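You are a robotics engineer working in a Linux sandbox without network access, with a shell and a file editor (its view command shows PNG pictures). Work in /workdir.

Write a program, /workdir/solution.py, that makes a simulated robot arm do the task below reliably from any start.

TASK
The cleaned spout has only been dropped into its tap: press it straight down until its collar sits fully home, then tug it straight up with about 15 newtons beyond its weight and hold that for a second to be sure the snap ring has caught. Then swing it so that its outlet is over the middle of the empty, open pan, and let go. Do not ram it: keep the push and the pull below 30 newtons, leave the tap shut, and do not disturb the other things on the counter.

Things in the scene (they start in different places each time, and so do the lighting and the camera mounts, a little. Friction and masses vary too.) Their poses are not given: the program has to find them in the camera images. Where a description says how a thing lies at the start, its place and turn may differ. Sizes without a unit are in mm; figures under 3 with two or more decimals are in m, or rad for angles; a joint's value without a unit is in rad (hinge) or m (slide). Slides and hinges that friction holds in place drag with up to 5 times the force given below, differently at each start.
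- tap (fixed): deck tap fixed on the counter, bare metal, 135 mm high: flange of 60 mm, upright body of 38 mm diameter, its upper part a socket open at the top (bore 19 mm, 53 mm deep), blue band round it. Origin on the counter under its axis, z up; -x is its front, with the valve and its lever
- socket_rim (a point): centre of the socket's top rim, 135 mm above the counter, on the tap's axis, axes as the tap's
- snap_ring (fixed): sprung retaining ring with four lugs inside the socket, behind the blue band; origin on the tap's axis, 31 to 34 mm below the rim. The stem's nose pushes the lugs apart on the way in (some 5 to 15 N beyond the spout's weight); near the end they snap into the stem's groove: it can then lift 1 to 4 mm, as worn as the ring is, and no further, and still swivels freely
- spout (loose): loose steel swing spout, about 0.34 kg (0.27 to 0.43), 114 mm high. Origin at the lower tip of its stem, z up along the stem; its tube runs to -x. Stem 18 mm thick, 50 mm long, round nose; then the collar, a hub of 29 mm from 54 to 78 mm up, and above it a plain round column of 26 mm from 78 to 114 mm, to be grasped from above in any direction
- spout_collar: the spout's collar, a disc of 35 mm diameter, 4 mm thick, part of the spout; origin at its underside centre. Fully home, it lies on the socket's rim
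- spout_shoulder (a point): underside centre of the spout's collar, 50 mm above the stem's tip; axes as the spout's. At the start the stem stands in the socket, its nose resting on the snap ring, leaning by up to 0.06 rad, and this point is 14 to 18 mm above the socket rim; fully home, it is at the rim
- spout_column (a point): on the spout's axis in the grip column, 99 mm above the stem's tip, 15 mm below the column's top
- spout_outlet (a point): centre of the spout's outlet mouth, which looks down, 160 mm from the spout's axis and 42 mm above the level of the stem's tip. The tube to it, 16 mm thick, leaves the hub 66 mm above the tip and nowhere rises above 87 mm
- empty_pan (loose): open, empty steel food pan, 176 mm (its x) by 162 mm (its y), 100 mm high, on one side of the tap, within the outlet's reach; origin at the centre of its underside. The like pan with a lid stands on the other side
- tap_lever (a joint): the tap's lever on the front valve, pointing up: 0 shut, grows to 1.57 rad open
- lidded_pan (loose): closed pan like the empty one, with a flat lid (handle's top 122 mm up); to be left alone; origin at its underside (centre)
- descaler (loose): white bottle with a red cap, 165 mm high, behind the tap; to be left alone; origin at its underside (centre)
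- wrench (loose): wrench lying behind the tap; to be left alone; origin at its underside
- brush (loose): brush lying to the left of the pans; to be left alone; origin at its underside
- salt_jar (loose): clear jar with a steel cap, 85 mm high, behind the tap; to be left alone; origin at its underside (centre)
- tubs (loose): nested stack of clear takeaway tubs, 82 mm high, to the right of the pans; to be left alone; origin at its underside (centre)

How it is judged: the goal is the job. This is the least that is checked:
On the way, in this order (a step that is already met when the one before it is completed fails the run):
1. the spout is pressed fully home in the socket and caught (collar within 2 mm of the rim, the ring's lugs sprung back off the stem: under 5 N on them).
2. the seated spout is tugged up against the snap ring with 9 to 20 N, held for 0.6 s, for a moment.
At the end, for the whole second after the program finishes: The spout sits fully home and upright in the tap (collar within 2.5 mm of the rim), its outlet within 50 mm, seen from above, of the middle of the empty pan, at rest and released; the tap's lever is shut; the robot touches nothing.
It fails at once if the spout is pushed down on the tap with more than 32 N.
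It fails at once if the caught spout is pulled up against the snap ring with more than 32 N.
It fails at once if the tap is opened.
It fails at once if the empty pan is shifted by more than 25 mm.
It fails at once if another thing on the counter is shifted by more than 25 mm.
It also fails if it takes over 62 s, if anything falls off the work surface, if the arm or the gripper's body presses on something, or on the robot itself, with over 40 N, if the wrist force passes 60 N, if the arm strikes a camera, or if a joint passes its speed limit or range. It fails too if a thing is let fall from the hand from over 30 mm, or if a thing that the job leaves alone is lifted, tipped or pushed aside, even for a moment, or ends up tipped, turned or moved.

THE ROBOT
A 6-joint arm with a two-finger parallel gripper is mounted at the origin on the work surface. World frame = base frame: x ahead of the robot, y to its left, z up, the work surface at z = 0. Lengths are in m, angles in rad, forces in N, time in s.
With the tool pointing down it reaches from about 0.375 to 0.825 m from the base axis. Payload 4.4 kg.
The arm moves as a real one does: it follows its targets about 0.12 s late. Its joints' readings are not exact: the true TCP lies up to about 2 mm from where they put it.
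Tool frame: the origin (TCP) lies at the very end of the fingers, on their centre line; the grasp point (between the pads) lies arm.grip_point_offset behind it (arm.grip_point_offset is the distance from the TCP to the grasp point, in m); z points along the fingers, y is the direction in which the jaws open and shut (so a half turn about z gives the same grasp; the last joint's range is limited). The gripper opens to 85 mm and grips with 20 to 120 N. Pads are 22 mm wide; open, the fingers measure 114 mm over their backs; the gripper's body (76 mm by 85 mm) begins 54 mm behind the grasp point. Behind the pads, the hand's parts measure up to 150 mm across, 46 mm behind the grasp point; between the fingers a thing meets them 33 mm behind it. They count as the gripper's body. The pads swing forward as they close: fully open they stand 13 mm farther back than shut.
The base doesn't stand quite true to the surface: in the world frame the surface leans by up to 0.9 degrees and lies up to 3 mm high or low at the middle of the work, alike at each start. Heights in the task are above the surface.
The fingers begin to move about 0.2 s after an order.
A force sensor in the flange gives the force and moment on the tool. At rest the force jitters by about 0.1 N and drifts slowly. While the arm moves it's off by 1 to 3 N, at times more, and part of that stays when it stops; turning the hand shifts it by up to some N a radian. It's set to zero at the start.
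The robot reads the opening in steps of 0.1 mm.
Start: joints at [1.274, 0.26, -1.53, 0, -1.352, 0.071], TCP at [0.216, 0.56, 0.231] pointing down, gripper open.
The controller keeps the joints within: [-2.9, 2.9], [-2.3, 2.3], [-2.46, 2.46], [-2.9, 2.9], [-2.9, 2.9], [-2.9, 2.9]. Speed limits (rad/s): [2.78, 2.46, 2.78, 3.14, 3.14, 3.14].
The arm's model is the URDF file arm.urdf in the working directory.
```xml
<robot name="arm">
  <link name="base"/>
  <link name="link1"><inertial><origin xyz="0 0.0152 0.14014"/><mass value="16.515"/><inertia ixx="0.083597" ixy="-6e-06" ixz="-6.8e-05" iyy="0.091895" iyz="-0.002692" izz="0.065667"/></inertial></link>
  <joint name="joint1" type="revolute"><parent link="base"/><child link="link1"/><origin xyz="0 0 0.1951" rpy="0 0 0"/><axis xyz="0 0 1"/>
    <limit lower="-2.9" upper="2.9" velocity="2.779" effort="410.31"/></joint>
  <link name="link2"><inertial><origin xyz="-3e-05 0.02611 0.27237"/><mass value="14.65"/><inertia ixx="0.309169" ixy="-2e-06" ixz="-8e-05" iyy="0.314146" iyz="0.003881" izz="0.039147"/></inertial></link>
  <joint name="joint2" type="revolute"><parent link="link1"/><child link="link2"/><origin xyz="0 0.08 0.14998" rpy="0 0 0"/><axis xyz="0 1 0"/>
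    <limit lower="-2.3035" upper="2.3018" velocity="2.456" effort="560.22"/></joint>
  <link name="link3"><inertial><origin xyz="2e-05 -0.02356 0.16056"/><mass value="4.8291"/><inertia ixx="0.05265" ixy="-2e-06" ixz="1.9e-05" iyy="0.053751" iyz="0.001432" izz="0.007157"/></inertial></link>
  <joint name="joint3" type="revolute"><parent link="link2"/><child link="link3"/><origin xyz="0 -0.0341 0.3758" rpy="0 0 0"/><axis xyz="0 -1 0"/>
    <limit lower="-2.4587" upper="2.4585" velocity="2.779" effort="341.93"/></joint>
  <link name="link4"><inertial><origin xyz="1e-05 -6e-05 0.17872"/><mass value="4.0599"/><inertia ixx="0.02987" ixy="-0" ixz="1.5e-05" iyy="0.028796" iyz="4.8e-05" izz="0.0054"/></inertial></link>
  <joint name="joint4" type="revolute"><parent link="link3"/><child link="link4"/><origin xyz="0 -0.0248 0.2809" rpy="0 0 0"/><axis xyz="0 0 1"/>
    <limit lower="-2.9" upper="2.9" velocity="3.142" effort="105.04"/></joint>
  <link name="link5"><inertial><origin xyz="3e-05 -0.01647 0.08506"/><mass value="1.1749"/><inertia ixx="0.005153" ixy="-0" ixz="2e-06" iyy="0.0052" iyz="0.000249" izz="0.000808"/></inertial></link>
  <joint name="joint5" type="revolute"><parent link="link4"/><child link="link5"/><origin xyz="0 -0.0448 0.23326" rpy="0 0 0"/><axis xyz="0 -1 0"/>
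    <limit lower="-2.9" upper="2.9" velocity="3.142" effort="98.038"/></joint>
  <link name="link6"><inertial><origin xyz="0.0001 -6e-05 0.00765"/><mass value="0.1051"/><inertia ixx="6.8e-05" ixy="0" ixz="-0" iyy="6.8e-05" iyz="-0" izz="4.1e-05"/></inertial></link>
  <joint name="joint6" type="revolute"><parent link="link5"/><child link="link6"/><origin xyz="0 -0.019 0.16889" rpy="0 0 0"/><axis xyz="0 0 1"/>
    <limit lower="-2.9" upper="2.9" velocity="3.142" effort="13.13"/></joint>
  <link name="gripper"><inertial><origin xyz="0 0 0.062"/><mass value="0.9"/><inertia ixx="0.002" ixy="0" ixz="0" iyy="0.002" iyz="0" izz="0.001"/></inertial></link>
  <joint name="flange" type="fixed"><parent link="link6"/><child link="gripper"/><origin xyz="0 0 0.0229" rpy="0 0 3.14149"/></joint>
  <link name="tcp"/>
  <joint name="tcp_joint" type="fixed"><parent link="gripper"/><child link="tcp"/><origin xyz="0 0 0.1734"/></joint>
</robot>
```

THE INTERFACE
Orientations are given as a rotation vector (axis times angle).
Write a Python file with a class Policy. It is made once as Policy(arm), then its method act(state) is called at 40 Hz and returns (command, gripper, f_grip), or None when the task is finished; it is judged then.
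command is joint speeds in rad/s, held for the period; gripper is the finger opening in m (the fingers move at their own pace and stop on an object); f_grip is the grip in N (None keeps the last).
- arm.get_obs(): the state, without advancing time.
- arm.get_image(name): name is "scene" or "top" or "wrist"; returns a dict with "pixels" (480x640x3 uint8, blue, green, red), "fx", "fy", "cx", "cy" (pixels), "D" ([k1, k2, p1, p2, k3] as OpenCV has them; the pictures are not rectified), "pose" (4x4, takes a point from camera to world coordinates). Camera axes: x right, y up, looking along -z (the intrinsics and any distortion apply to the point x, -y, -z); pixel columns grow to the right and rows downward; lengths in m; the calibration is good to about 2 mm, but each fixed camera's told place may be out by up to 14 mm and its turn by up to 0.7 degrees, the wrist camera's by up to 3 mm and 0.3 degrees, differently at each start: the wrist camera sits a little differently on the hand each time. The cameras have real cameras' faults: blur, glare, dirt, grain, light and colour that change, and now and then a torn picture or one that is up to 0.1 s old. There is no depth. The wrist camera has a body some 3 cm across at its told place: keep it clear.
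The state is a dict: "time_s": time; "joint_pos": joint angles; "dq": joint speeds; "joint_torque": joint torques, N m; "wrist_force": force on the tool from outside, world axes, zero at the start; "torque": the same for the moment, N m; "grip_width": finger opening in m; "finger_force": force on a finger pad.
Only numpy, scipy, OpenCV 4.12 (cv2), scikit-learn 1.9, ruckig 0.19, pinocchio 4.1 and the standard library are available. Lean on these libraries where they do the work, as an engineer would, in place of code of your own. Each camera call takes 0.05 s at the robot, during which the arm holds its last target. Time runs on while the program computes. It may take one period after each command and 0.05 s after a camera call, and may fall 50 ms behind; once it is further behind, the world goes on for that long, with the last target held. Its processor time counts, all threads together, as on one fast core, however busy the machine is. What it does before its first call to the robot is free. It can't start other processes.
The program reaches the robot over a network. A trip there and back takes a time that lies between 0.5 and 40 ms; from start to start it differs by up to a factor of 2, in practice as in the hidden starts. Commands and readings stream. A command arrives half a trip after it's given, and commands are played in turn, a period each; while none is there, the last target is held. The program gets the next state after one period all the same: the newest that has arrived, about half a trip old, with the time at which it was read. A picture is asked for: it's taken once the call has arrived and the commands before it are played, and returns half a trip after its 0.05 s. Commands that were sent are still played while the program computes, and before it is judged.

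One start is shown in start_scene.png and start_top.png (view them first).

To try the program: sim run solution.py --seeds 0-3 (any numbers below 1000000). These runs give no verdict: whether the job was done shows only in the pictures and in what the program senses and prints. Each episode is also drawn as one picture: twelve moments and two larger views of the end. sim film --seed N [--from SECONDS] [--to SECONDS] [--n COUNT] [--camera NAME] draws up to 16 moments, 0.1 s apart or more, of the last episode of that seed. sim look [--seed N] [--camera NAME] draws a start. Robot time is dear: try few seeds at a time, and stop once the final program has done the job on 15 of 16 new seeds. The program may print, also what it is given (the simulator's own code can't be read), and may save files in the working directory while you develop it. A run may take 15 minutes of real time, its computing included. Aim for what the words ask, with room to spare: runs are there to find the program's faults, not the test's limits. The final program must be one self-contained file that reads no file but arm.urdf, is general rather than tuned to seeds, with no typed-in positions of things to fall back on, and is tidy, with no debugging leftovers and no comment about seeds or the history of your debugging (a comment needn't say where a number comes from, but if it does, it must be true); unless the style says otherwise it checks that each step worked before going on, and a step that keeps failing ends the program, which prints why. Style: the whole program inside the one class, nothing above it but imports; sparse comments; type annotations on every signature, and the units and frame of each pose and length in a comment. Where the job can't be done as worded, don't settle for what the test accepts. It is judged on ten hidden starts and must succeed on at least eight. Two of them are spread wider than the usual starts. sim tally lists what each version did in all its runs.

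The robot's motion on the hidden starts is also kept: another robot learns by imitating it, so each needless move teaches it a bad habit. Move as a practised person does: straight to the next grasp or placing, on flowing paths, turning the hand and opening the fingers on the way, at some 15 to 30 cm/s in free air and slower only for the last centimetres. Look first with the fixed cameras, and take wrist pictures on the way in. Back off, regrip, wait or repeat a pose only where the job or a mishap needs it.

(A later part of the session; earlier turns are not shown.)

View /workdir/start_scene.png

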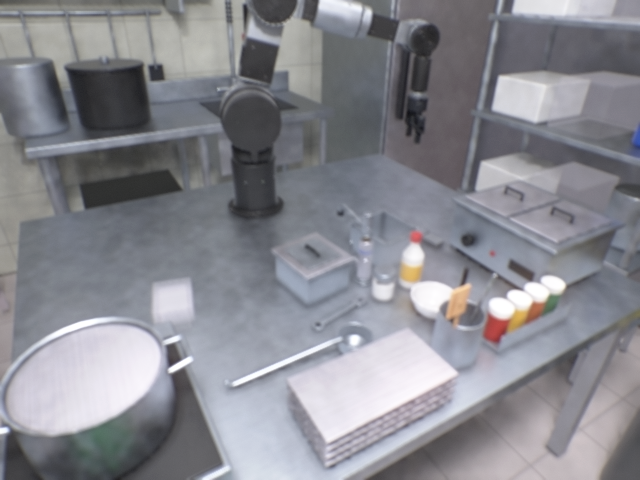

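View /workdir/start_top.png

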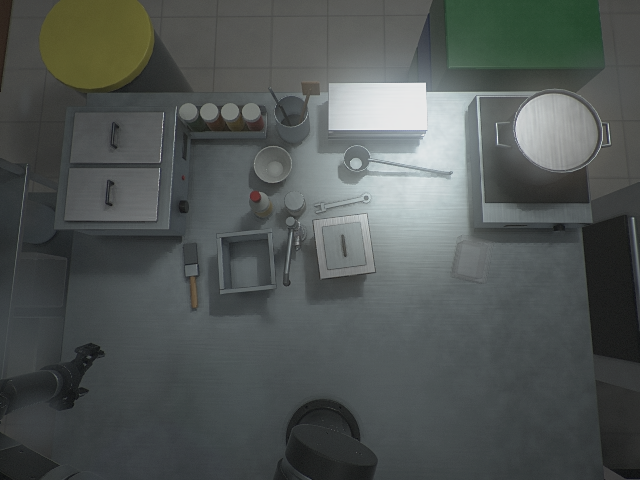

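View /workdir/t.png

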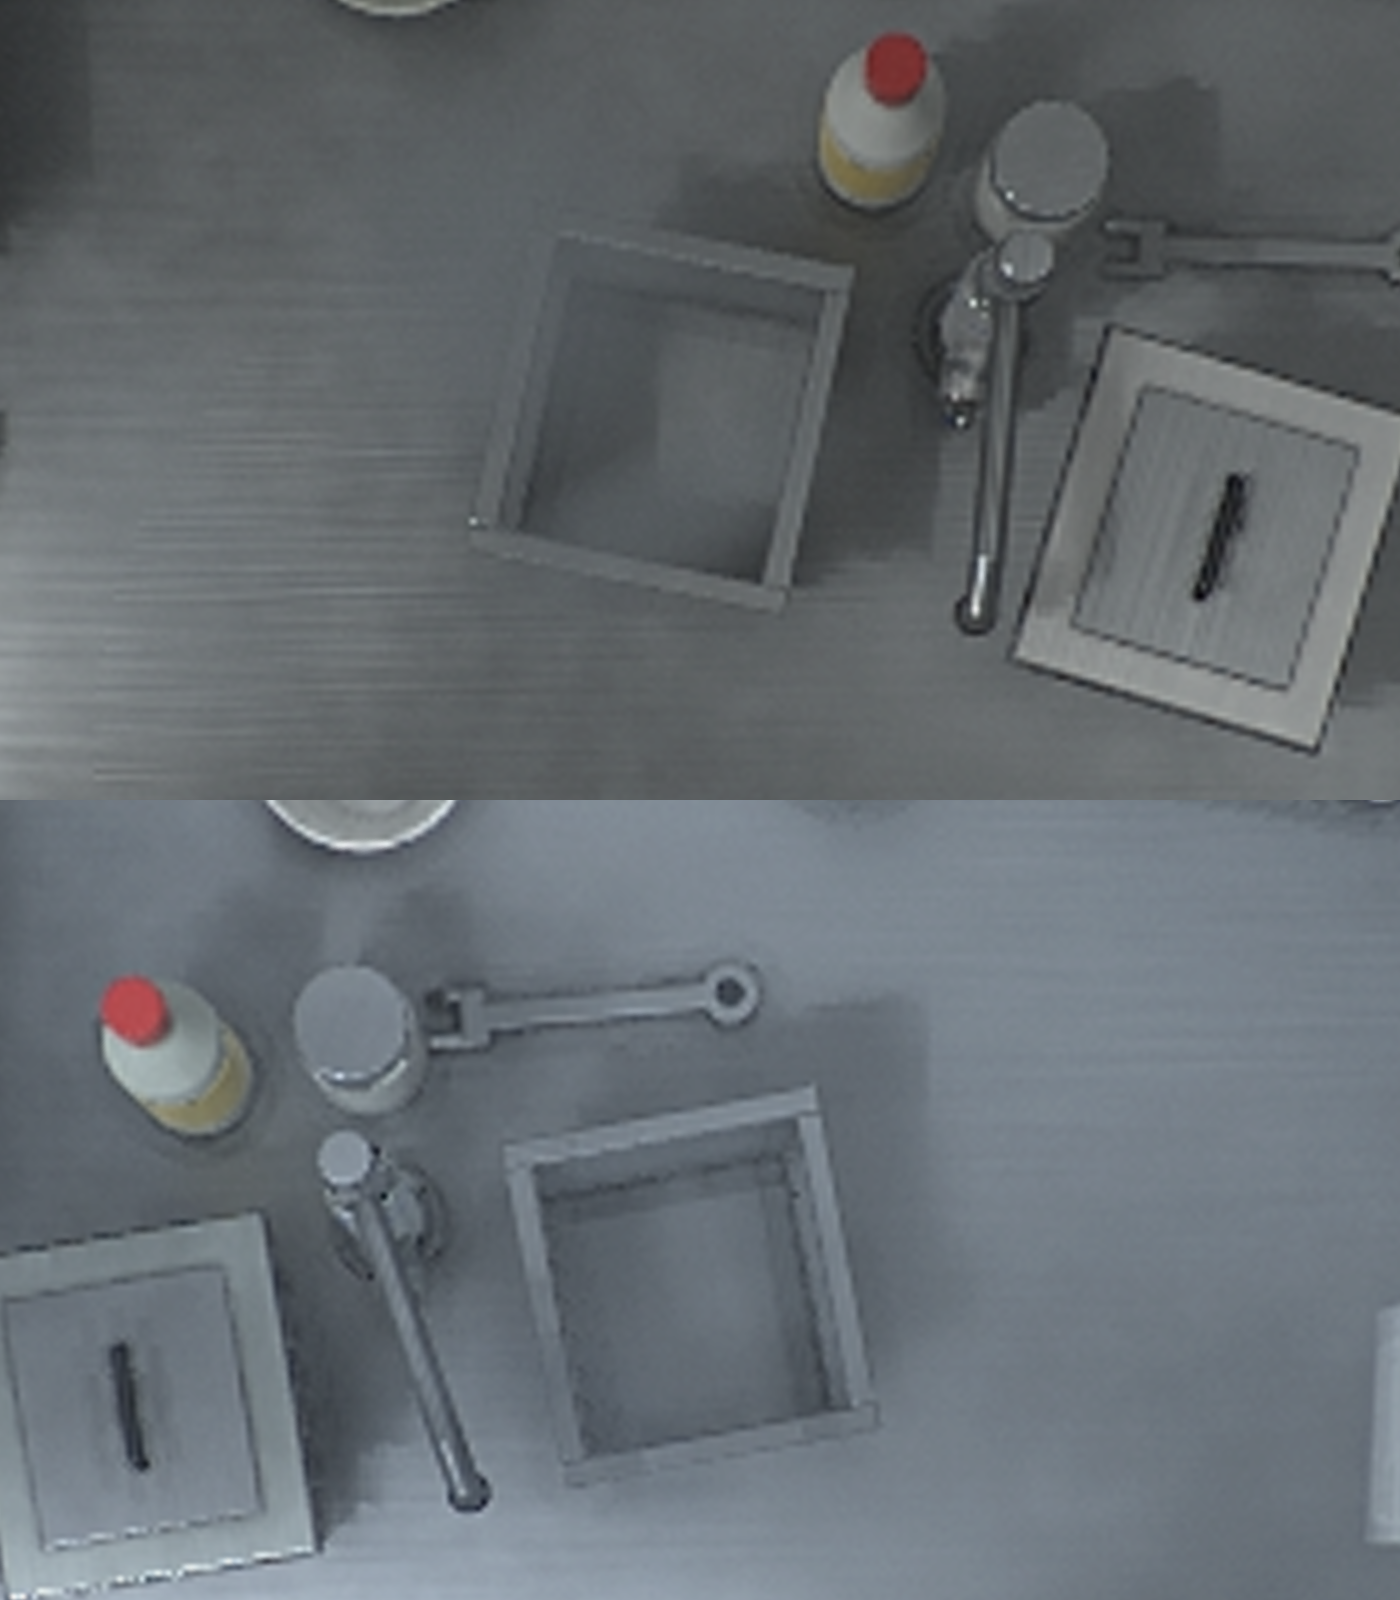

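```bash
cd /workdir; ls tops | wc -l; cat > per.py <<'E'
import cv2, numpy as np
from scipy import fft
class Per:
    CELL=0.003
    def __init__(s):
        X,Y=np.meshgrid(0.2+np.arange(240)*s.CELL,(np.arange(360)-180)*s.CELL,indexing='ij')
        s.grid=np.stack([X,Y,X*0+0.1],-1)
        s.yaws=np.radians(np.arange(-90,90,3))
        s.T={k:np.array([s.templ(r,a) for a in s.yaws]) for k,r in dict(open=[(.176,.162),(.154,.140)],lid=[(.176,.162),(.126,.112),(.064,.008)]).items()}
    def templ(s,rects,yaw):
        t=np.zeros((2,)+s.grid.shape[:2],'f4');N=0
        for L,W in rects:
            for k in range(4):
                d,l=((L,W),(W,L))[k%2]
                n=np.exp(1j*(yaw+k*np.pi/2))
                p=n*(d/2+1j*np.arange(-l/2,l/2,0.001))/s.CELL
                ij=(np.rint(p.real).astype(int),np.rint(p.imag).astype(int))
                np.add.at(t[0],ij,(n*n).real);np.add.at(t[1],ij,(n*n).imag);N+=len(p)
        return np.conj(fft.rfft2(t/N))
    def proj(s,c,P):
        T=c['pose'];p=(P-T[:3,3])@T[:3,:3]
        x=p[...,0]/-p[...,2];y=p[...,1]/p[...,2];r=x*x+y*y;k1,k2,p1,p2,k3=c['D'];g=1+r*(k1+r*(k2+r*k3))
        return np.stack([c['fx']*x*g+c['cx'],c['fy']*y*g+c['cy']],-1).astype('f4')
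    def field(s,g,sig=0.7,spread=0.7):
        g=cv2.GaussianBlur(g,(0,0),sig)
        a=cv2.Scharr(g,-1,0,1);b=cv2.Scharr(g,-1,1,0);m=a*a+b*b
        d=m+5*np.median(m[::3,::3])+100
        return np.stack([cv2.GaussianBlur(f,(0,0),spread) for f in((a*a-b*b)/d,2*a*b/d)])
    def rect(s,c,grid):
        return cv2.remap(cv2.cvtColor(c['pixels'].astype('f4'),cv2.COLOR_BGR2GRAY),s.proj(c,grid),None,cv2.INTER_CUBIC,borderMode=cv2.BORDER_REPLICATE)
    def pans(s,c):
        F=fft.rfft2(s.field(s.rect(c,s.grid)))
        o={}
        for k,T in s.T.items():
            S=fft.irfft2(T[:,0]*F[0]+T[:,1]*F[1])
            a,i,j=np.unravel_index(S.argmax(),S.shape)
            M=S.max(0);b=M[i,j];M[max(i-12,0):i+12,max(j-12,0):j+12]=0
            o[k]=(*s.grid[i,j,:2],s.yaws[a],b,M.max())
        return o
E
cat > t1.py <<'E'
from per import *
import pickle,glob,time
np.set_printoptions(precision=3,suppress=True,linewidth=200)
c=pickle.load(open(sorted(glob.glob('data/c0*'))[0],'rb'))['top'];c['pose'][2,3]=1.27
P=Per()
for f in sorted(glob.glob('tops/*')):
    c['pixels']=cv2.imread(f);t=time.process_time();o=P.pans(c)
    a,b=np.array(o['open']),np.array(o['lid'])
    print(f,a,b,round(np.linalg.norm(a[:2]-b[:2]),3),round(time.process_time()-t,2))
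E
python3 t1.py
```

```text
80
tops/100.png [ 0.476 -0.087 -0.209  0.584  0.448] [ 0.536  0.186 -0.209  0.577  0.408] 0.28 0.09
tops/101.png [0.536 0.147 0.105 0.643 0.526] [ 0.539 -0.141  0.052  0.651  0.42 ] 0.288 0.06
tops/102.png [0.476 0.003 0.    0.665 0.47 ] [ 0.491  0.288 -0.105  0.647  0.451] 0.285 0.07
tops/103.png [ 0.527 -0.252  0.157  0.582  0.538] [0.488 0.03  0.314 0.678 0.444] 0.285 0.07
tops/104.png [ 0.449 -0.069 -0.262  0.656  0.495] [ 0.512  0.216 -0.157  0.663  0.472] 0.292 0.06
tops/105.png [0.512 0.234 0.    0.712 0.546] [ 0.518 -0.039  0.052  0.702  0.494] 0.273 0.06
tops/106.png [ 0.473 -0.177 -0.052  0.584  0.527] [0.482 0.111 0.    0.681 0.394] 0.288 0.07
tops/107.png [ 0.539  0.207 -0.105  0.518  0.496] [ 0.506 -0.06  -0.052  0.587  0.401] 0.269 0.07
tops/108.png [0.512 0.15  0.    0.674 0.54 ] [ 0.521 -0.141  0.105  0.693  0.474] 0.291 0.07
tops/109.png [0.497 0.18  0.    0.659 0.556] [ 0.491 -0.096 -0.052  0.695  0.427] 0.276 0.06
tops/110.png [0.518 0.048 0.    0.656 0.49 ] [ 0.527 -0.225  0.     0.644  0.46 ] 0.273 0.06
tops/111.png [0.458 0.12  0.052 0.586 0.528] [ 0.476 -0.147  0.052  0.654  0.433] 0.268 0.06
tops/112.png [ 0.491 -0.063 -0.105  0.673  0.486] [ 0.563  0.228 -0.105  0.613  0.39 ] 0.3 0.06
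tops/113.png [ 0.554 -0.21   0.     0.638  0.593] [0.536 0.06  0.    0.762 0.447] 0.271 0.06
tops/114.png [ 0.437 -0.021  0.052  0.595  0.498] [ 0.497 -0.294  0.209  0.487  0.434] 0.28 0.06
tops/115.png [ 0.518 -0.015  0.157  0.486  0.481] [0.455 0.255 0.262 0.59  0.339] 0.277 0.06
tops/116.png [ 0.5   -0.153  0.157  0.711  0.494] [0.425 0.126 0.262 0.621 0.446] 0.289 0.06
tops/117.png [0.545 0.096 0.    0.667 0.428] [ 0.548 -0.177 -0.052  0.644  0.421] 0.273 0.06
tops/118.png [ 0.434  0.003 -0.157  0.672  0.559] [ 0.482  0.285 -0.105  0.645  0.486] 0.286 0.06
tops/119.png [ 0.59   0.102 -0.105  0.579  0.536] [ 0.53  -0.174 -0.209  0.641  0.426] 0.282 0.06
tops/120.png [ 0.542 -0.174  0.105  0.675  0.496] [0.524 0.105 0.    0.686 0.419] 0.28 0.06
tops/121.png [ 0.476 -0.156 -0.209  0.587  0.495] [ 0.53   0.108 -0.262  0.717  0.375] 0.269 0.06
tops/122.png [ 0.566 -0.267 -0.052  0.627  0.534] [ 0.611  0.021 -0.209  0.683  0.373] 0.291 0.06
tops/123.png [ 0.572  0.09  -0.105  0.646  0.515] [ 0.542 -0.189 -0.052  0.467  0.392] 0.281 0.06
tops/124.png [ 0.533 -0.024  0.157  0.622  0.509] [0.485 0.261 0.052 0.612 0.43 ] 0.289 0.06
tops/125.png [ 0.506 -0.231 -0.209  0.589  0.479] [ 0.575  0.042 -0.157  0.601  0.424] 0.282 0.06
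tops/126.png [ 0.533 -0.051  0.157  0.613  0.525] [0.458 0.222 0.262 0.647 0.441] 0.283 0.06
tops/127.png [ 0.497 -0.285  0.262  0.686  0.458] [ 0.431 -0.009  0.209  0.622  0.496] 0.284 0.06
tops/128.png [ 0.569  0.099 -0.105  0.593  0.537] [ 0.557 -0.174 -0.052  0.694  0.401] 0.273 0.06
tops/129.png [ 0.437 -0.216 -0.209  0.49   0.467] [ 0.479  0.066 -0.209  0.612  0.392] 0.285 0.06
tops/130.png [ 0.509 -0.243  0.     0.694  0.514] [0.536 0.045 0.    0.667 0.434] 0.289 0.06
tops/131.png [ 0.476 -0.135 -0.157  0.519  0.484] [ 0.479 -0.141 -0.157  0.614  0.444] 0.007 0.06
tops/132.png [0.512 0.06  0.209 0.591 0.515] [ 0.551 -0.207  0.314  0.606  0.429] 0.27 0.06
tops/133.png [0.539 0.099 0.    0.626 0.432] [ 0.554 -0.174  0.     0.56   0.405] 0.273 0.06
tops/134.png [0.533 0.129 0.209 0.453 0.426] [ 0.566 -0.147  0.052  0.627  0.356] 0.278 0.06
tops/135.png [ 0.416 -0.069  0.209  0.708  0.548] [ 0.485 -0.327  0.209  0.7    0.445] 0.267 0.06
tops/136.png [ 0.578 -0.018 -0.052  0.773  0.605] [ 0.581 -0.294  0.     0.826  0.512] 0.276 0.06
tops/137.png [ 0.518 -0.171  0.     0.546  0.491] [0.503 0.108 0.157 0.616 0.46 ] 0.279 0.06
tops/138.png [0.476 0.09  0.209 0.564 0.476] [ 0.533 -0.186  0.262  0.584  0.371] 0.282 0.06
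tops/139.png [ 0.503 -0.198  0.314  0.623  0.516] [0.452 0.075 0.209 0.699 0.459] 0.278 0.06
tops/140.png [ 0.503  0.264 -0.157  0.664  0.532] [ 0.443 -0.003 -0.209  0.704  0.494] 0.274 0.06
tops/141.png [ 0.485  0.006 -0.157  0.592  0.534] [ 0.536  0.285 -0.052  0.669  0.453] 0.284 0.06
tops/142.png [ 0.506 -0.195  0.262  0.683  0.513] [0.461 0.072 0.157 0.634 0.441] 0.271 0.06
tops/143.png [0.455 0.021 0.157 0.62  0.442] [0.425 0.297 0.105 0.46  0.418] 0.278 0.06
tops/144.png [ 0.497 -0.108  0.052  0.624  0.474] [0.506 0.168 0.    0.582 0.453] 0.276 0.08
tops/145.png [ 0.527  0.036 -0.209  0.71   0.575] [ 0.503 -0.243 -0.052  0.711  0.459] 0.28 0.07
tops/146.png [ 0.506 -0.225  0.     0.607  0.601] [ 0.521  0.042 -0.105  0.701  0.415] 0.267 0.07
tops/147.png [0.485 0.    0.    0.624 0.538] [0.5   0.273 0.    0.671 0.44 ] 0.273 0.07
tops/148.png [ 0.584 -0.177  0.052  0.612  0.553] [0.566 0.102 0.157 0.602 0.391] 0.28 0.07
tops/149.png [ 0.464 -0.27   0.052  0.604  0.467] [0.422 0.009 0.157 0.572 0.424] 0.282 0.07
tops/150.png [ 0.491 -0.126  0.     0.523  0.5  ] [ 0.491 -0.12   0.     0.682  0.412] 0.006 0.06
tops/151.png [0.491 0.081 0.    0.558 0.523] [ 0.515 -0.192  0.     0.523  0.453] 0.274 0.06
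tops/152.png [ 0.515  0.072 -0.052  0.686  0.464] [ 0.527 -0.195 -0.052  0.597  0.477] 0.267 0.06
tops/153.png [0.461 0.108 0.105 0.541 0.484] [ 0.524 -0.162  0.262  0.613  0.424] 0.277 0.06
tops/154.png [ 0.482 -0.066 -0.262  0.619  0.499] [ 0.536  0.213 -0.052  0.557  0.446] 0.284 0.06
tops/155.png [0.539 0.186 0.052 0.635 0.513] [ 0.539 -0.078  0.     0.677  0.392] 0.264 0.06
tops/156.png [ 0.494 -0.027 -0.262  0.651  0.532] [ 0.443 -0.3   -0.314  0.728  0.45 ] 0.278 0.07
tops/157.png [ 0.53   0.081 -0.052  0.533  0.519] [ 0.524 -0.195 -0.209  0.648  0.41 ] 0.276 0.07
tops/158.png [0.491 0.096 0.105 0.613 0.557] [ 0.503 -0.192  0.105  0.691  0.442] 0.288 0.07
tops/159.png [ 0.491  0.225 -0.105  0.604  0.487] [ 0.482 -0.045 -0.052  0.677  0.412] 0.27 0.07
tops/160.png [ 0.506 -0.159  0.052  0.469  0.417] [0.488 0.108 0.052 0.447 0.356] 0.268 0.06
tops/161.png [ 0.527  0.213 -0.105  0.667  0.497] [ 0.485 -0.06  -0.157  0.557  0.421] 0.276 0.06
tops/162.png [ 0.434 -0.339  0.105  0.544  0.466] [ 0.395 -0.066  0.157  0.575  0.369] 0.276 0.07
tops/163.png [0.476 0.138 0.157 0.516 0.508] [0.482 0.138 0.157 0.691 0.402] 0.006 0.06
tops/164.png [ 0.56  -0.171 -0.105  0.685  0.531] [ 0.602  0.096 -0.157  0.624  0.435] 0.27 0.06
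tops/165.png [ 0.56  -0.081  0.262  0.732  0.546] [0.503 0.201 0.262 0.727 0.484] 0.288 0.06
tops/166.png [ 0.485 -0.105  0.     0.591  0.575] [ 0.542  0.174 -0.052  0.744  0.442] 0.285 0.07
tops/167.png [ 0.506 -0.129 -0.157  0.598  0.436] [ 0.566  0.15  -0.209  0.593  0.442] 0.285 0.06
tops/168.png [ 0.473 -0.282  0.209  0.55   0.521] [ 0.473 -0.294  0.262  0.638  0.416] 0.012 0.07
tops/169.png [0.503 0.117 0.105 0.658 0.531] [ 0.551 -0.15   0.052  0.675  0.43 ] 0.271 0.07
tops/170.png [ 0.506 -0.135  0.209  0.561  0.448] [0.47  0.141 0.157 0.552 0.4  ] 0.278 0.07
tops/171.png [ 0.479 -0.012 -0.157  0.738  0.541] [0.5   0.27  0.    0.707 0.505] 0.283 0.07
tops/172.png [ 0.563 -0.219 -0.052  0.612  0.464] [0.563 0.054 0.052 0.652 0.427] 0.273 0.07
tops/173.png [0.479 0.084 0.    0.686 0.484] [ 0.479 -0.204  0.     0.726  0.456] 0.288 0.06
tops/174.png [ 0.476 -0.018 -0.052  0.579  0.568] [ 0.5    0.258 -0.157  0.714  0.407] 0.277 0.08
tops/175.png [ 0.53  -0.213 -0.105  0.691  0.487] [ 0.599  0.075 -0.262  0.672  0.422] 0.296 0.07
tops/176.png [ 0.539 -0.318  0.     0.672  0.534] [ 0.536 -0.021  0.157  0.597  0.453] 0.297 0.06
tops/177.png [ 0.482 -0.078  0.105  0.573  0.538] [0.479 0.195 0.052 0.666 0.441] 0.273 0.07
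tops/178.png [0.5   0.021 0.105 0.586 0.513] [ 0.527 -0.249  0.105  0.707  0.465] 0.271 0.07
tops/179.png [ 0.518 -0.171 -0.105  0.72   0.594] [ 0.563  0.123 -0.105  0.784  0.459] 0.297 0.06
```

```bash
cd /workdir; cat >> per.py <<'E'
    def pans(s,c):
        F=fft.rfft2(s.field(s.rect(c,s.grid)))
        o={};mask=1
        for k in ('lid','open'):
            T=s.T[k]
            S=fft.irfft2(T[:,0]*F[0]+T[:,1]*F[1]);M=S.max(0)*mask
            i,j=np.unravel_index(M.argmax(),M.shape);a=S[:,i,j].argmax()
            b=M[i,j];M[max(i-12,0):i+12,max(j-12,0):j+12]=0
            o[k]=np.array((*s.grid[i,j,:2],s.yaws[a],b,M.max()))
            d=np.linalg.norm(s.grid-s.grid[i,j],axis=-1);mask=(d>0.2)&(d<0.38)
        return o
    def model(s):
        a=np.linspace(0,2*np.pi,16,endpoint=False);R=np.stack([np.cos(a),np.sin(a),0*a],-1);Tn=np.cross([0,0,1],R)
        r=np.linspace(.025,.145,12);z=-.048+r*.04
        P=[R*.013]+[np.stack([r,0*r+y,z],-1) for y in(-.008,.008)];T=[Tn,np.tile([1,0,.04],(24,1))]
        k=R[:,0]>-.1;P.append(R[k]*.0105+[.157,0,-.07]);T.append(Tn[k])
        return np.vstack(P),np.vstack(T)
    def spout(s,c,o):
        F=s.field(cv2.cvtColor(c['pixels'].astype('f4'),cv2.COLOR_BGR2GRAY),0.7,0.5)
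        mid=(o['lid'][:2]+o['open'][:2])/2
        P,T=s.model()
        d=o['lid'][:2]-o['open'][:2];d/=np.linalg.norm(d);b=np.array([d[1],-d[0]]);b*=np.sign(b@mid)
        U,V=np.meshgrid(np.arange(0.02,.14,.0025),np.arange(-.04,.04,.0025))
        C=np.c_[mid+U.reshape(-1,1)*b+V.reshape(-1,1)*d,np.full(U.size,.215)]
        uv0=s.proj(c,C)-s.proj(c,C.mean(0))
        F2=cv2.merge(list(F));Y=np.arctan2(-b[1],-b[0])+np.arange(-.7,.7,.02);S=[]
        for y in Y:
            R=np.array([[np.cos(y),-np.sin(y),0],[np.sin(y),np.cos(y),0],[0,0,1]])
            W=P@R.T+C.mean(0);uv=s.proj(c,W);t=s.proj(c,W+1e-3*T@R.T)-uv;th=2*np.arctan2(t[:,1],t[:,0])
            f=cv2.remap(F2,uv0[:,None]+uv,None,cv2.INTER_LINEAR)
            S.append(f.reshape(len(C),-1)@np.c_[np.cos(th),-np.sin(th)].ravel()/len(P))
        S=np.array(S);a,i=np.unravel_index(S.argmax(),S.shape)
        far=np.linalg.norm(C-C[i],axis=1)>.012
        return C[i],Y[a],np.array([U.flat[i],V.flat[i],Y[a]-Y.mean(),S[a,i],S[:,far].max(),np.linalg.norm(C[i,:2]-o['open'][:2])])
E
cat > t1.py <<'E'
from per import *
import pickle,glob,time
np.set_printoptions(precision=3,suppress=True,linewidth=200)
c=pickle.load(open(sorted(glob.glob('data/c0*'))[0],'rb'))['top'];c['pose'][2,3]=1.27
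P=Per();ims=[]
for f in sorted(glob.glob('tops/*')):
    c['pixels']=cv2.imread(f);t=time.process_time();o=P.pans(c);C,y,inf=P.spout(c,o)
    print(f,o['open'][3:],C[:2],inf,round(time.process_time()-t,2))
    u=P.proj(c,C).astype(int)-[85,20];im=cv2.resize(c['pixels'][u[1]:u[1]+100,u[0]:u[0]+170],None,fx=1.5,fy=1.5)
    for p,col in((C,(0,0,255)),(C+[.157*np.cos(y),.157*np.sin(y),-.07],(0,255,255)),(np.r_[o['open'][:2],.1],(0,255,0))):
        cv2.circle(im,tuple(((P.proj(c,p)-u+.5)*1.5).astype(int).tolist()),2,col,-1)
    cv2.putText(im,f[5:8],(0,12),0,.4,(0,255,255));ims.append(im)
cv2.imwrite('t.png',np.vstack([np.hstack(ims[i:i+8]) for i in range(0,80,8)]))
E
python3 t1.py
```

View /workdir/t.png

```text
tops/100.png [0.584 0.304] [0.578 0.018] [ 0.077 -0.015  0.21   0.576  0.409  0.147] 0.17
tops/101.png [0.643 0.32 ] [0.607 0.004] [0.07  0.    0.17  0.696 0.419 0.16 ] 0.16
tops/102.png [0.665 0.372] [0.55  0.132] [ 0.067 -0.01  -0.27   0.655  0.511  0.149] 0.15
tops/103.png [0.582 0.483] [ 0.581 -0.093] [0.075 0.008 0.07  0.633 0.464 0.168] 0.15
tops/104.png [0.656 0.424] [0.557 0.062] [ 0.077  0.005 -0.21   0.66   0.511  0.17 ] 0.15
tops/105.png [0.712 0.468] [0.587 0.109] [ 0.072 -0.01   0.09   0.616  0.53   0.146] 0.15
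tops/106.png [0.584 0.474] [ 0.565 -0.048] [ 0.087 -0.012  0.05   0.687  0.455  0.158] 0.14
tops/107.png [0.518 0.458] [0.587 0.066] [ 0.065  0.    -0.09   0.528  0.413  0.149] 0.14
tops/108.png [0.674 0.468] [0.589 0.019] [ 0.072 -0.012 -0.13   0.69   0.479  0.152] 0.14
tops/109.png [0.659 0.337] [0.564 0.03 ] [0.07  0.01  0.23  0.637 0.503 0.164] 0.15
tops/110.png [0.656 0.391] [ 0.6   -0.083] [ 0.077 -0.002 -0.03   0.716  0.454  0.155] 0.14
tops/111.png [0.586 0.295] [ 0.54  -0.014] [0.072 0.005 0.13  0.703 0.425 0.157] 0.14
tops/112.png [0.673 0.353] [0.596 0.068] [ 0.07   0.003 -0.19   0.667  0.421  0.168] 0.14
tops/113.png [0.638 0.508] [ 0.615 -0.07 ] [ 0.07   0.    -0.01   0.509  0.39   0.152] 0.15
tops/114.png [0.595 0.498] [ 0.542 -0.151] [ 0.075  0.01  -0.27   0.619  0.455  0.167] 0.14
tops/115.png [0.486 0.306] [0.562 0.138] [ 0.077  0.    -0.19   0.556  0.388  0.159] 0.16
tops/116.png [0.711 0.376] [0.547 0.001] [ 0.085 -0.007 -0.07   0.644  0.463  0.161] 0.14
tops/117.png [0.667 0.387] [ 0.622 -0.042] [0.075 0.003 0.11  0.661 0.418 0.158] 0.15
tops/118.png [0.672 0.353] [0.527 0.13 ] [ 0.07  -0.002 -0.19   0.718  0.433  0.157] 0.14
tops/119.png [0.579 0.415] [ 0.636 -0.037] [ 0.075 -0.015 -0.11   0.737  0.53   0.147] 0.14
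tops/120.png [0.675 0.408] [ 0.61  -0.025] [ 0.077  0.005 -0.23   0.645  0.412  0.164] 0.15
tops/121.png [0.587 0.298] [ 0.576 -0.029] [0.072 0.01  0.01  0.607 0.396 0.162] 0.14
tops/122.png [0.627 0.448] [ 0.661 -0.132] [ 0.072  0.003 -0.23   0.685  0.458  0.165] 0.15
tops/123.png [0.646 0.515] [ 0.633 -0.068] [ 0.077  0.01  -0.03   0.624  0.382  0.169] 0.16
tops/124.png [0.622 0.441] [0.589 0.127] [ 0.08  -0.005 -0.13   0.668  0.513  0.161] 0.15
tops/125.png [0.589 0.378] [ 0.618 -0.104] [0.077 0.01  0.15  0.624 0.421 0.17 ] 0.15
tops/126.png [0.613 0.403] [0.572 0.109] [0.08  0.003 0.11  0.742 0.459 0.165] 0.15
tops/127.png [0.686 0.458] [ 0.548 -0.135] [ 0.085 -0.007  0.21   0.699  0.494  0.159] 0.16
tops/128.png [0.593 0.449] [ 0.642 -0.051] [0.08  0.01  0.19  0.557 0.454 0.167] 0.16
tops/129.png [0.49 0.31] [ 0.539 -0.092] [ 0.082 -0.005 -0.09   0.638  0.387  0.16 ] 0.18
tops/130.png [0.694 0.392] [ 0.595 -0.103] [0.072 0.003 0.03  0.649 0.448 0.164] 0.15
tops/131.png [0.423 0.329] [ 0.586 -0.025] [0.082 0.008 0.17  0.589 0.378 0.171] 0.16
tops/132.png [0.591 0.515] [ 0.6   -0.056] [ 0.07  -0.007  0.37   0.592  0.441  0.145] 0.15
tops/133.png [0.626 0.432] [ 0.621 -0.033] [0.075 0.    0.15  0.635 0.452 0.156] 0.16
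tops/134.png [0.453 0.356] [0.631 0.006] [ 0.082 -0.005  0.07   0.461  0.308  0.157] 0.16
tops/135.png [0.708 0.49 ] [ 0.533 -0.176] [0.085 0.    0.05  0.699 0.51  0.158] 0.16
tops/136.png [0.773 0.455] [ 0.655 -0.16 ] [ 0.075  0.005 -0.07   0.704  0.491  0.161] 0.16
tops/137.png [0.546 0.413] [ 0.583 -0.03 ] [ 0.072 -0.002  0.21   0.752  0.49   0.155] 0.15
tops/138.png [0.564 0.396] [ 0.581 -0.024] [ 0.08  -0.007 -0.03   0.645  0.364  0.156] 0.16
tops/139.png [0.623 0.404] [ 0.544 -0.039] [ 0.07   0.01  -0.05   0.641  0.42   0.164] 0.15
tops/140.png [0.664 0.393] [0.552 0.128] [ 0.077 -0.015 -0.13   0.58   0.491  0.144] 0.16
tops/141.png [0.592 0.425] [0.59  0.134] [0.08  0.003 0.13  0.761 0.423 0.165] 0.15
tops/142.png [0.683 0.448] [ 0.557 -0.047] [0.075 0.003 0.09  0.638 0.465 0.157] 0.18
tops/143.png [0.62  0.442] [0.504 0.171] [ 0.065  0.005 -0.07   0.622  0.432  0.158] 0.15
tops/144.png [0.624 0.442] [0.586 0.027] [ 0.085  0.    -0.01   0.657  0.505  0.162] 0.15
tops/145.png [0.71 0.43] [ 0.593 -0.105] [ 0.077 -0.005 -0.11   0.816  0.512  0.156] 0.15
tops/146.png [0.607 0.383] [ 0.591 -0.091] [0.077 0.005 0.27  0.541 0.426 0.159] 0.15
tops/147.png [0.624 0.375] [0.56  0.133] [0.067 0.    0.07  0.645 0.446 0.152] 0.16
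tops/148.png [0.612 0.362] [ 0.638 -0.038] [ 0.062 -0.005  0.07   0.662  0.414  0.149] 0.16
tops/149.png [0.604 0.319] [ 0.526 -0.131] [ 0.082 -0.012  0.17   0.478  0.376  0.153] 0.15
tops/150.png [0.5   0.303] [0.569 0.008] [0.07  0.01  0.01  0.618 0.433 0.168] 0.15
tops/151.png [0.558 0.514] [ 0.563 -0.053] [ 0.06   0.003 -0.25   0.546  0.414  0.152] 0.15
tops/152.png [0.686 0.392] [ 0.591 -0.068] [ 0.07   0.01  -0.37   0.656  0.487  0.16 ] 0.15
tops/153.png [0.541 0.281] [ 0.566 -0.01 ] [0.075 0.    0.21  0.719 0.519 0.158] 0.15
tops/154.png [0.619 0.343] [0.57  0.062] [ 0.062  0.    -0.01   0.654  0.44   0.155] 0.15
tops/155.png [0.635 0.406] [0.614 0.061] [ 0.075 -0.007  0.05   0.641  0.403  0.145] 0.17
tops/156.png [0.651 0.319] [ 0.537 -0.176] [0.07  0.    0.19  0.597 0.451 0.156] 0.15
tops/157.png [0.533 0.432] [ 0.599 -0.064] [ 0.072  0.005 -0.23   0.535  0.392  0.16 ] 0.15
tops/158.png [0.613 0.439] [ 0.585 -0.047] [0.087 0.003 0.01  0.652 0.443 0.171] 0.15
tops/159.png [0.604 0.38 ] [0.569 0.087] [ 0.082  0.    -0.27   0.669  0.527  0.158] 0.15
tops/160.png [0.469 0.417] [ 0.58  -0.027] [ 0.082 -0.007 -0.07   0.471  0.313  0.151] 0.14
tops/161.png [0.667 0.376] [0.578 0.07 ] [ 0.072 -0.005  0.17   0.653  0.468  0.152] 0.14
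tops/162.png [0.544 0.325] [ 0.487 -0.18 ] [ 0.075  0.013 -0.05   0.494  0.348  0.168] 0.15
tops/163.png [0.508 0.375] [0.568 0.01 ] [0.065 0.003 0.11  0.603 0.415 0.159] 0.14
tops/164.png [0.685 0.384] [ 0.644 -0.04 ] [ 0.062  0.008 -0.15   0.582  0.427  0.156] 0.15
tops/165.png [0.732 0.391] [0.593 0.07 ] [ 0.062 -0.002  0.11   0.7    0.431  0.155] 0.15
tops/166.png [0.591 0.364] [0.59  0.034] [0.075 0.015 0.05  0.611 0.505 0.174] 0.15
tops/167.png [0.598 0.332] [ 0.615 -0.004] [0.08  0.003 0.13  0.683 0.364 0.166] 0.16
tops/168.png [0.521 0.427] [ 0.533 -0.13 ] [ 0.077 -0.015  0.27   0.531  0.52   0.149] 0.15
tops/169.png [0.658 0.415] [ 0.6   -0.014] [0.072 0.01  0.19  0.692 0.434 0.163] 0.19
tops/170.png [0.561 0.369] [0.559 0.022] [0.072 0.01  0.29  0.569 0.412 0.166] 0.15
tops/171.png [0.738 0.391] [0.554 0.119] [ 0.065 -0.005 -0.13   0.757  0.438  0.151] 0.15
tops/172.png [0.612 0.433] [ 0.628 -0.077] [ 0.065  0.005 -0.01   0.673  0.448  0.156] 0.14
tops/173.png [0.686 0.426] [ 0.544 -0.065] [0.065 0.005 0.27  0.623 0.415 0.163] 0.13
tops/174.png [0.579 0.451] [0.551 0.125] [ 0.062  0.01  -0.21   0.593  0.479  0.161] 0.14
tops/175.png [0.691 0.369] [ 0.632 -0.088] [ 0.07  -0.002  0.11   0.609  0.481  0.162] 0.14
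tops/176.png [0.672 0.534] [ 0.607 -0.161] [ 0.07   0.008 -0.13   0.686  0.428  0.171] 0.14
tops/177.png [0.573 0.32 ] [0.558 0.067] [ 0.077  0.008 -0.25   0.631  0.43   0.164] 0.14
tops/178.png [0.586 0.483] [ 0.583 -0.105] [ 0.07  -0.002  0.17   0.584  0.432  0.15 ] 0.14
tops/179.png [0.72 0.42] [ 0.622 -0.036] [ 0.082  0.    -0.07   0.642  0.453  0.17 ] 0.14
```

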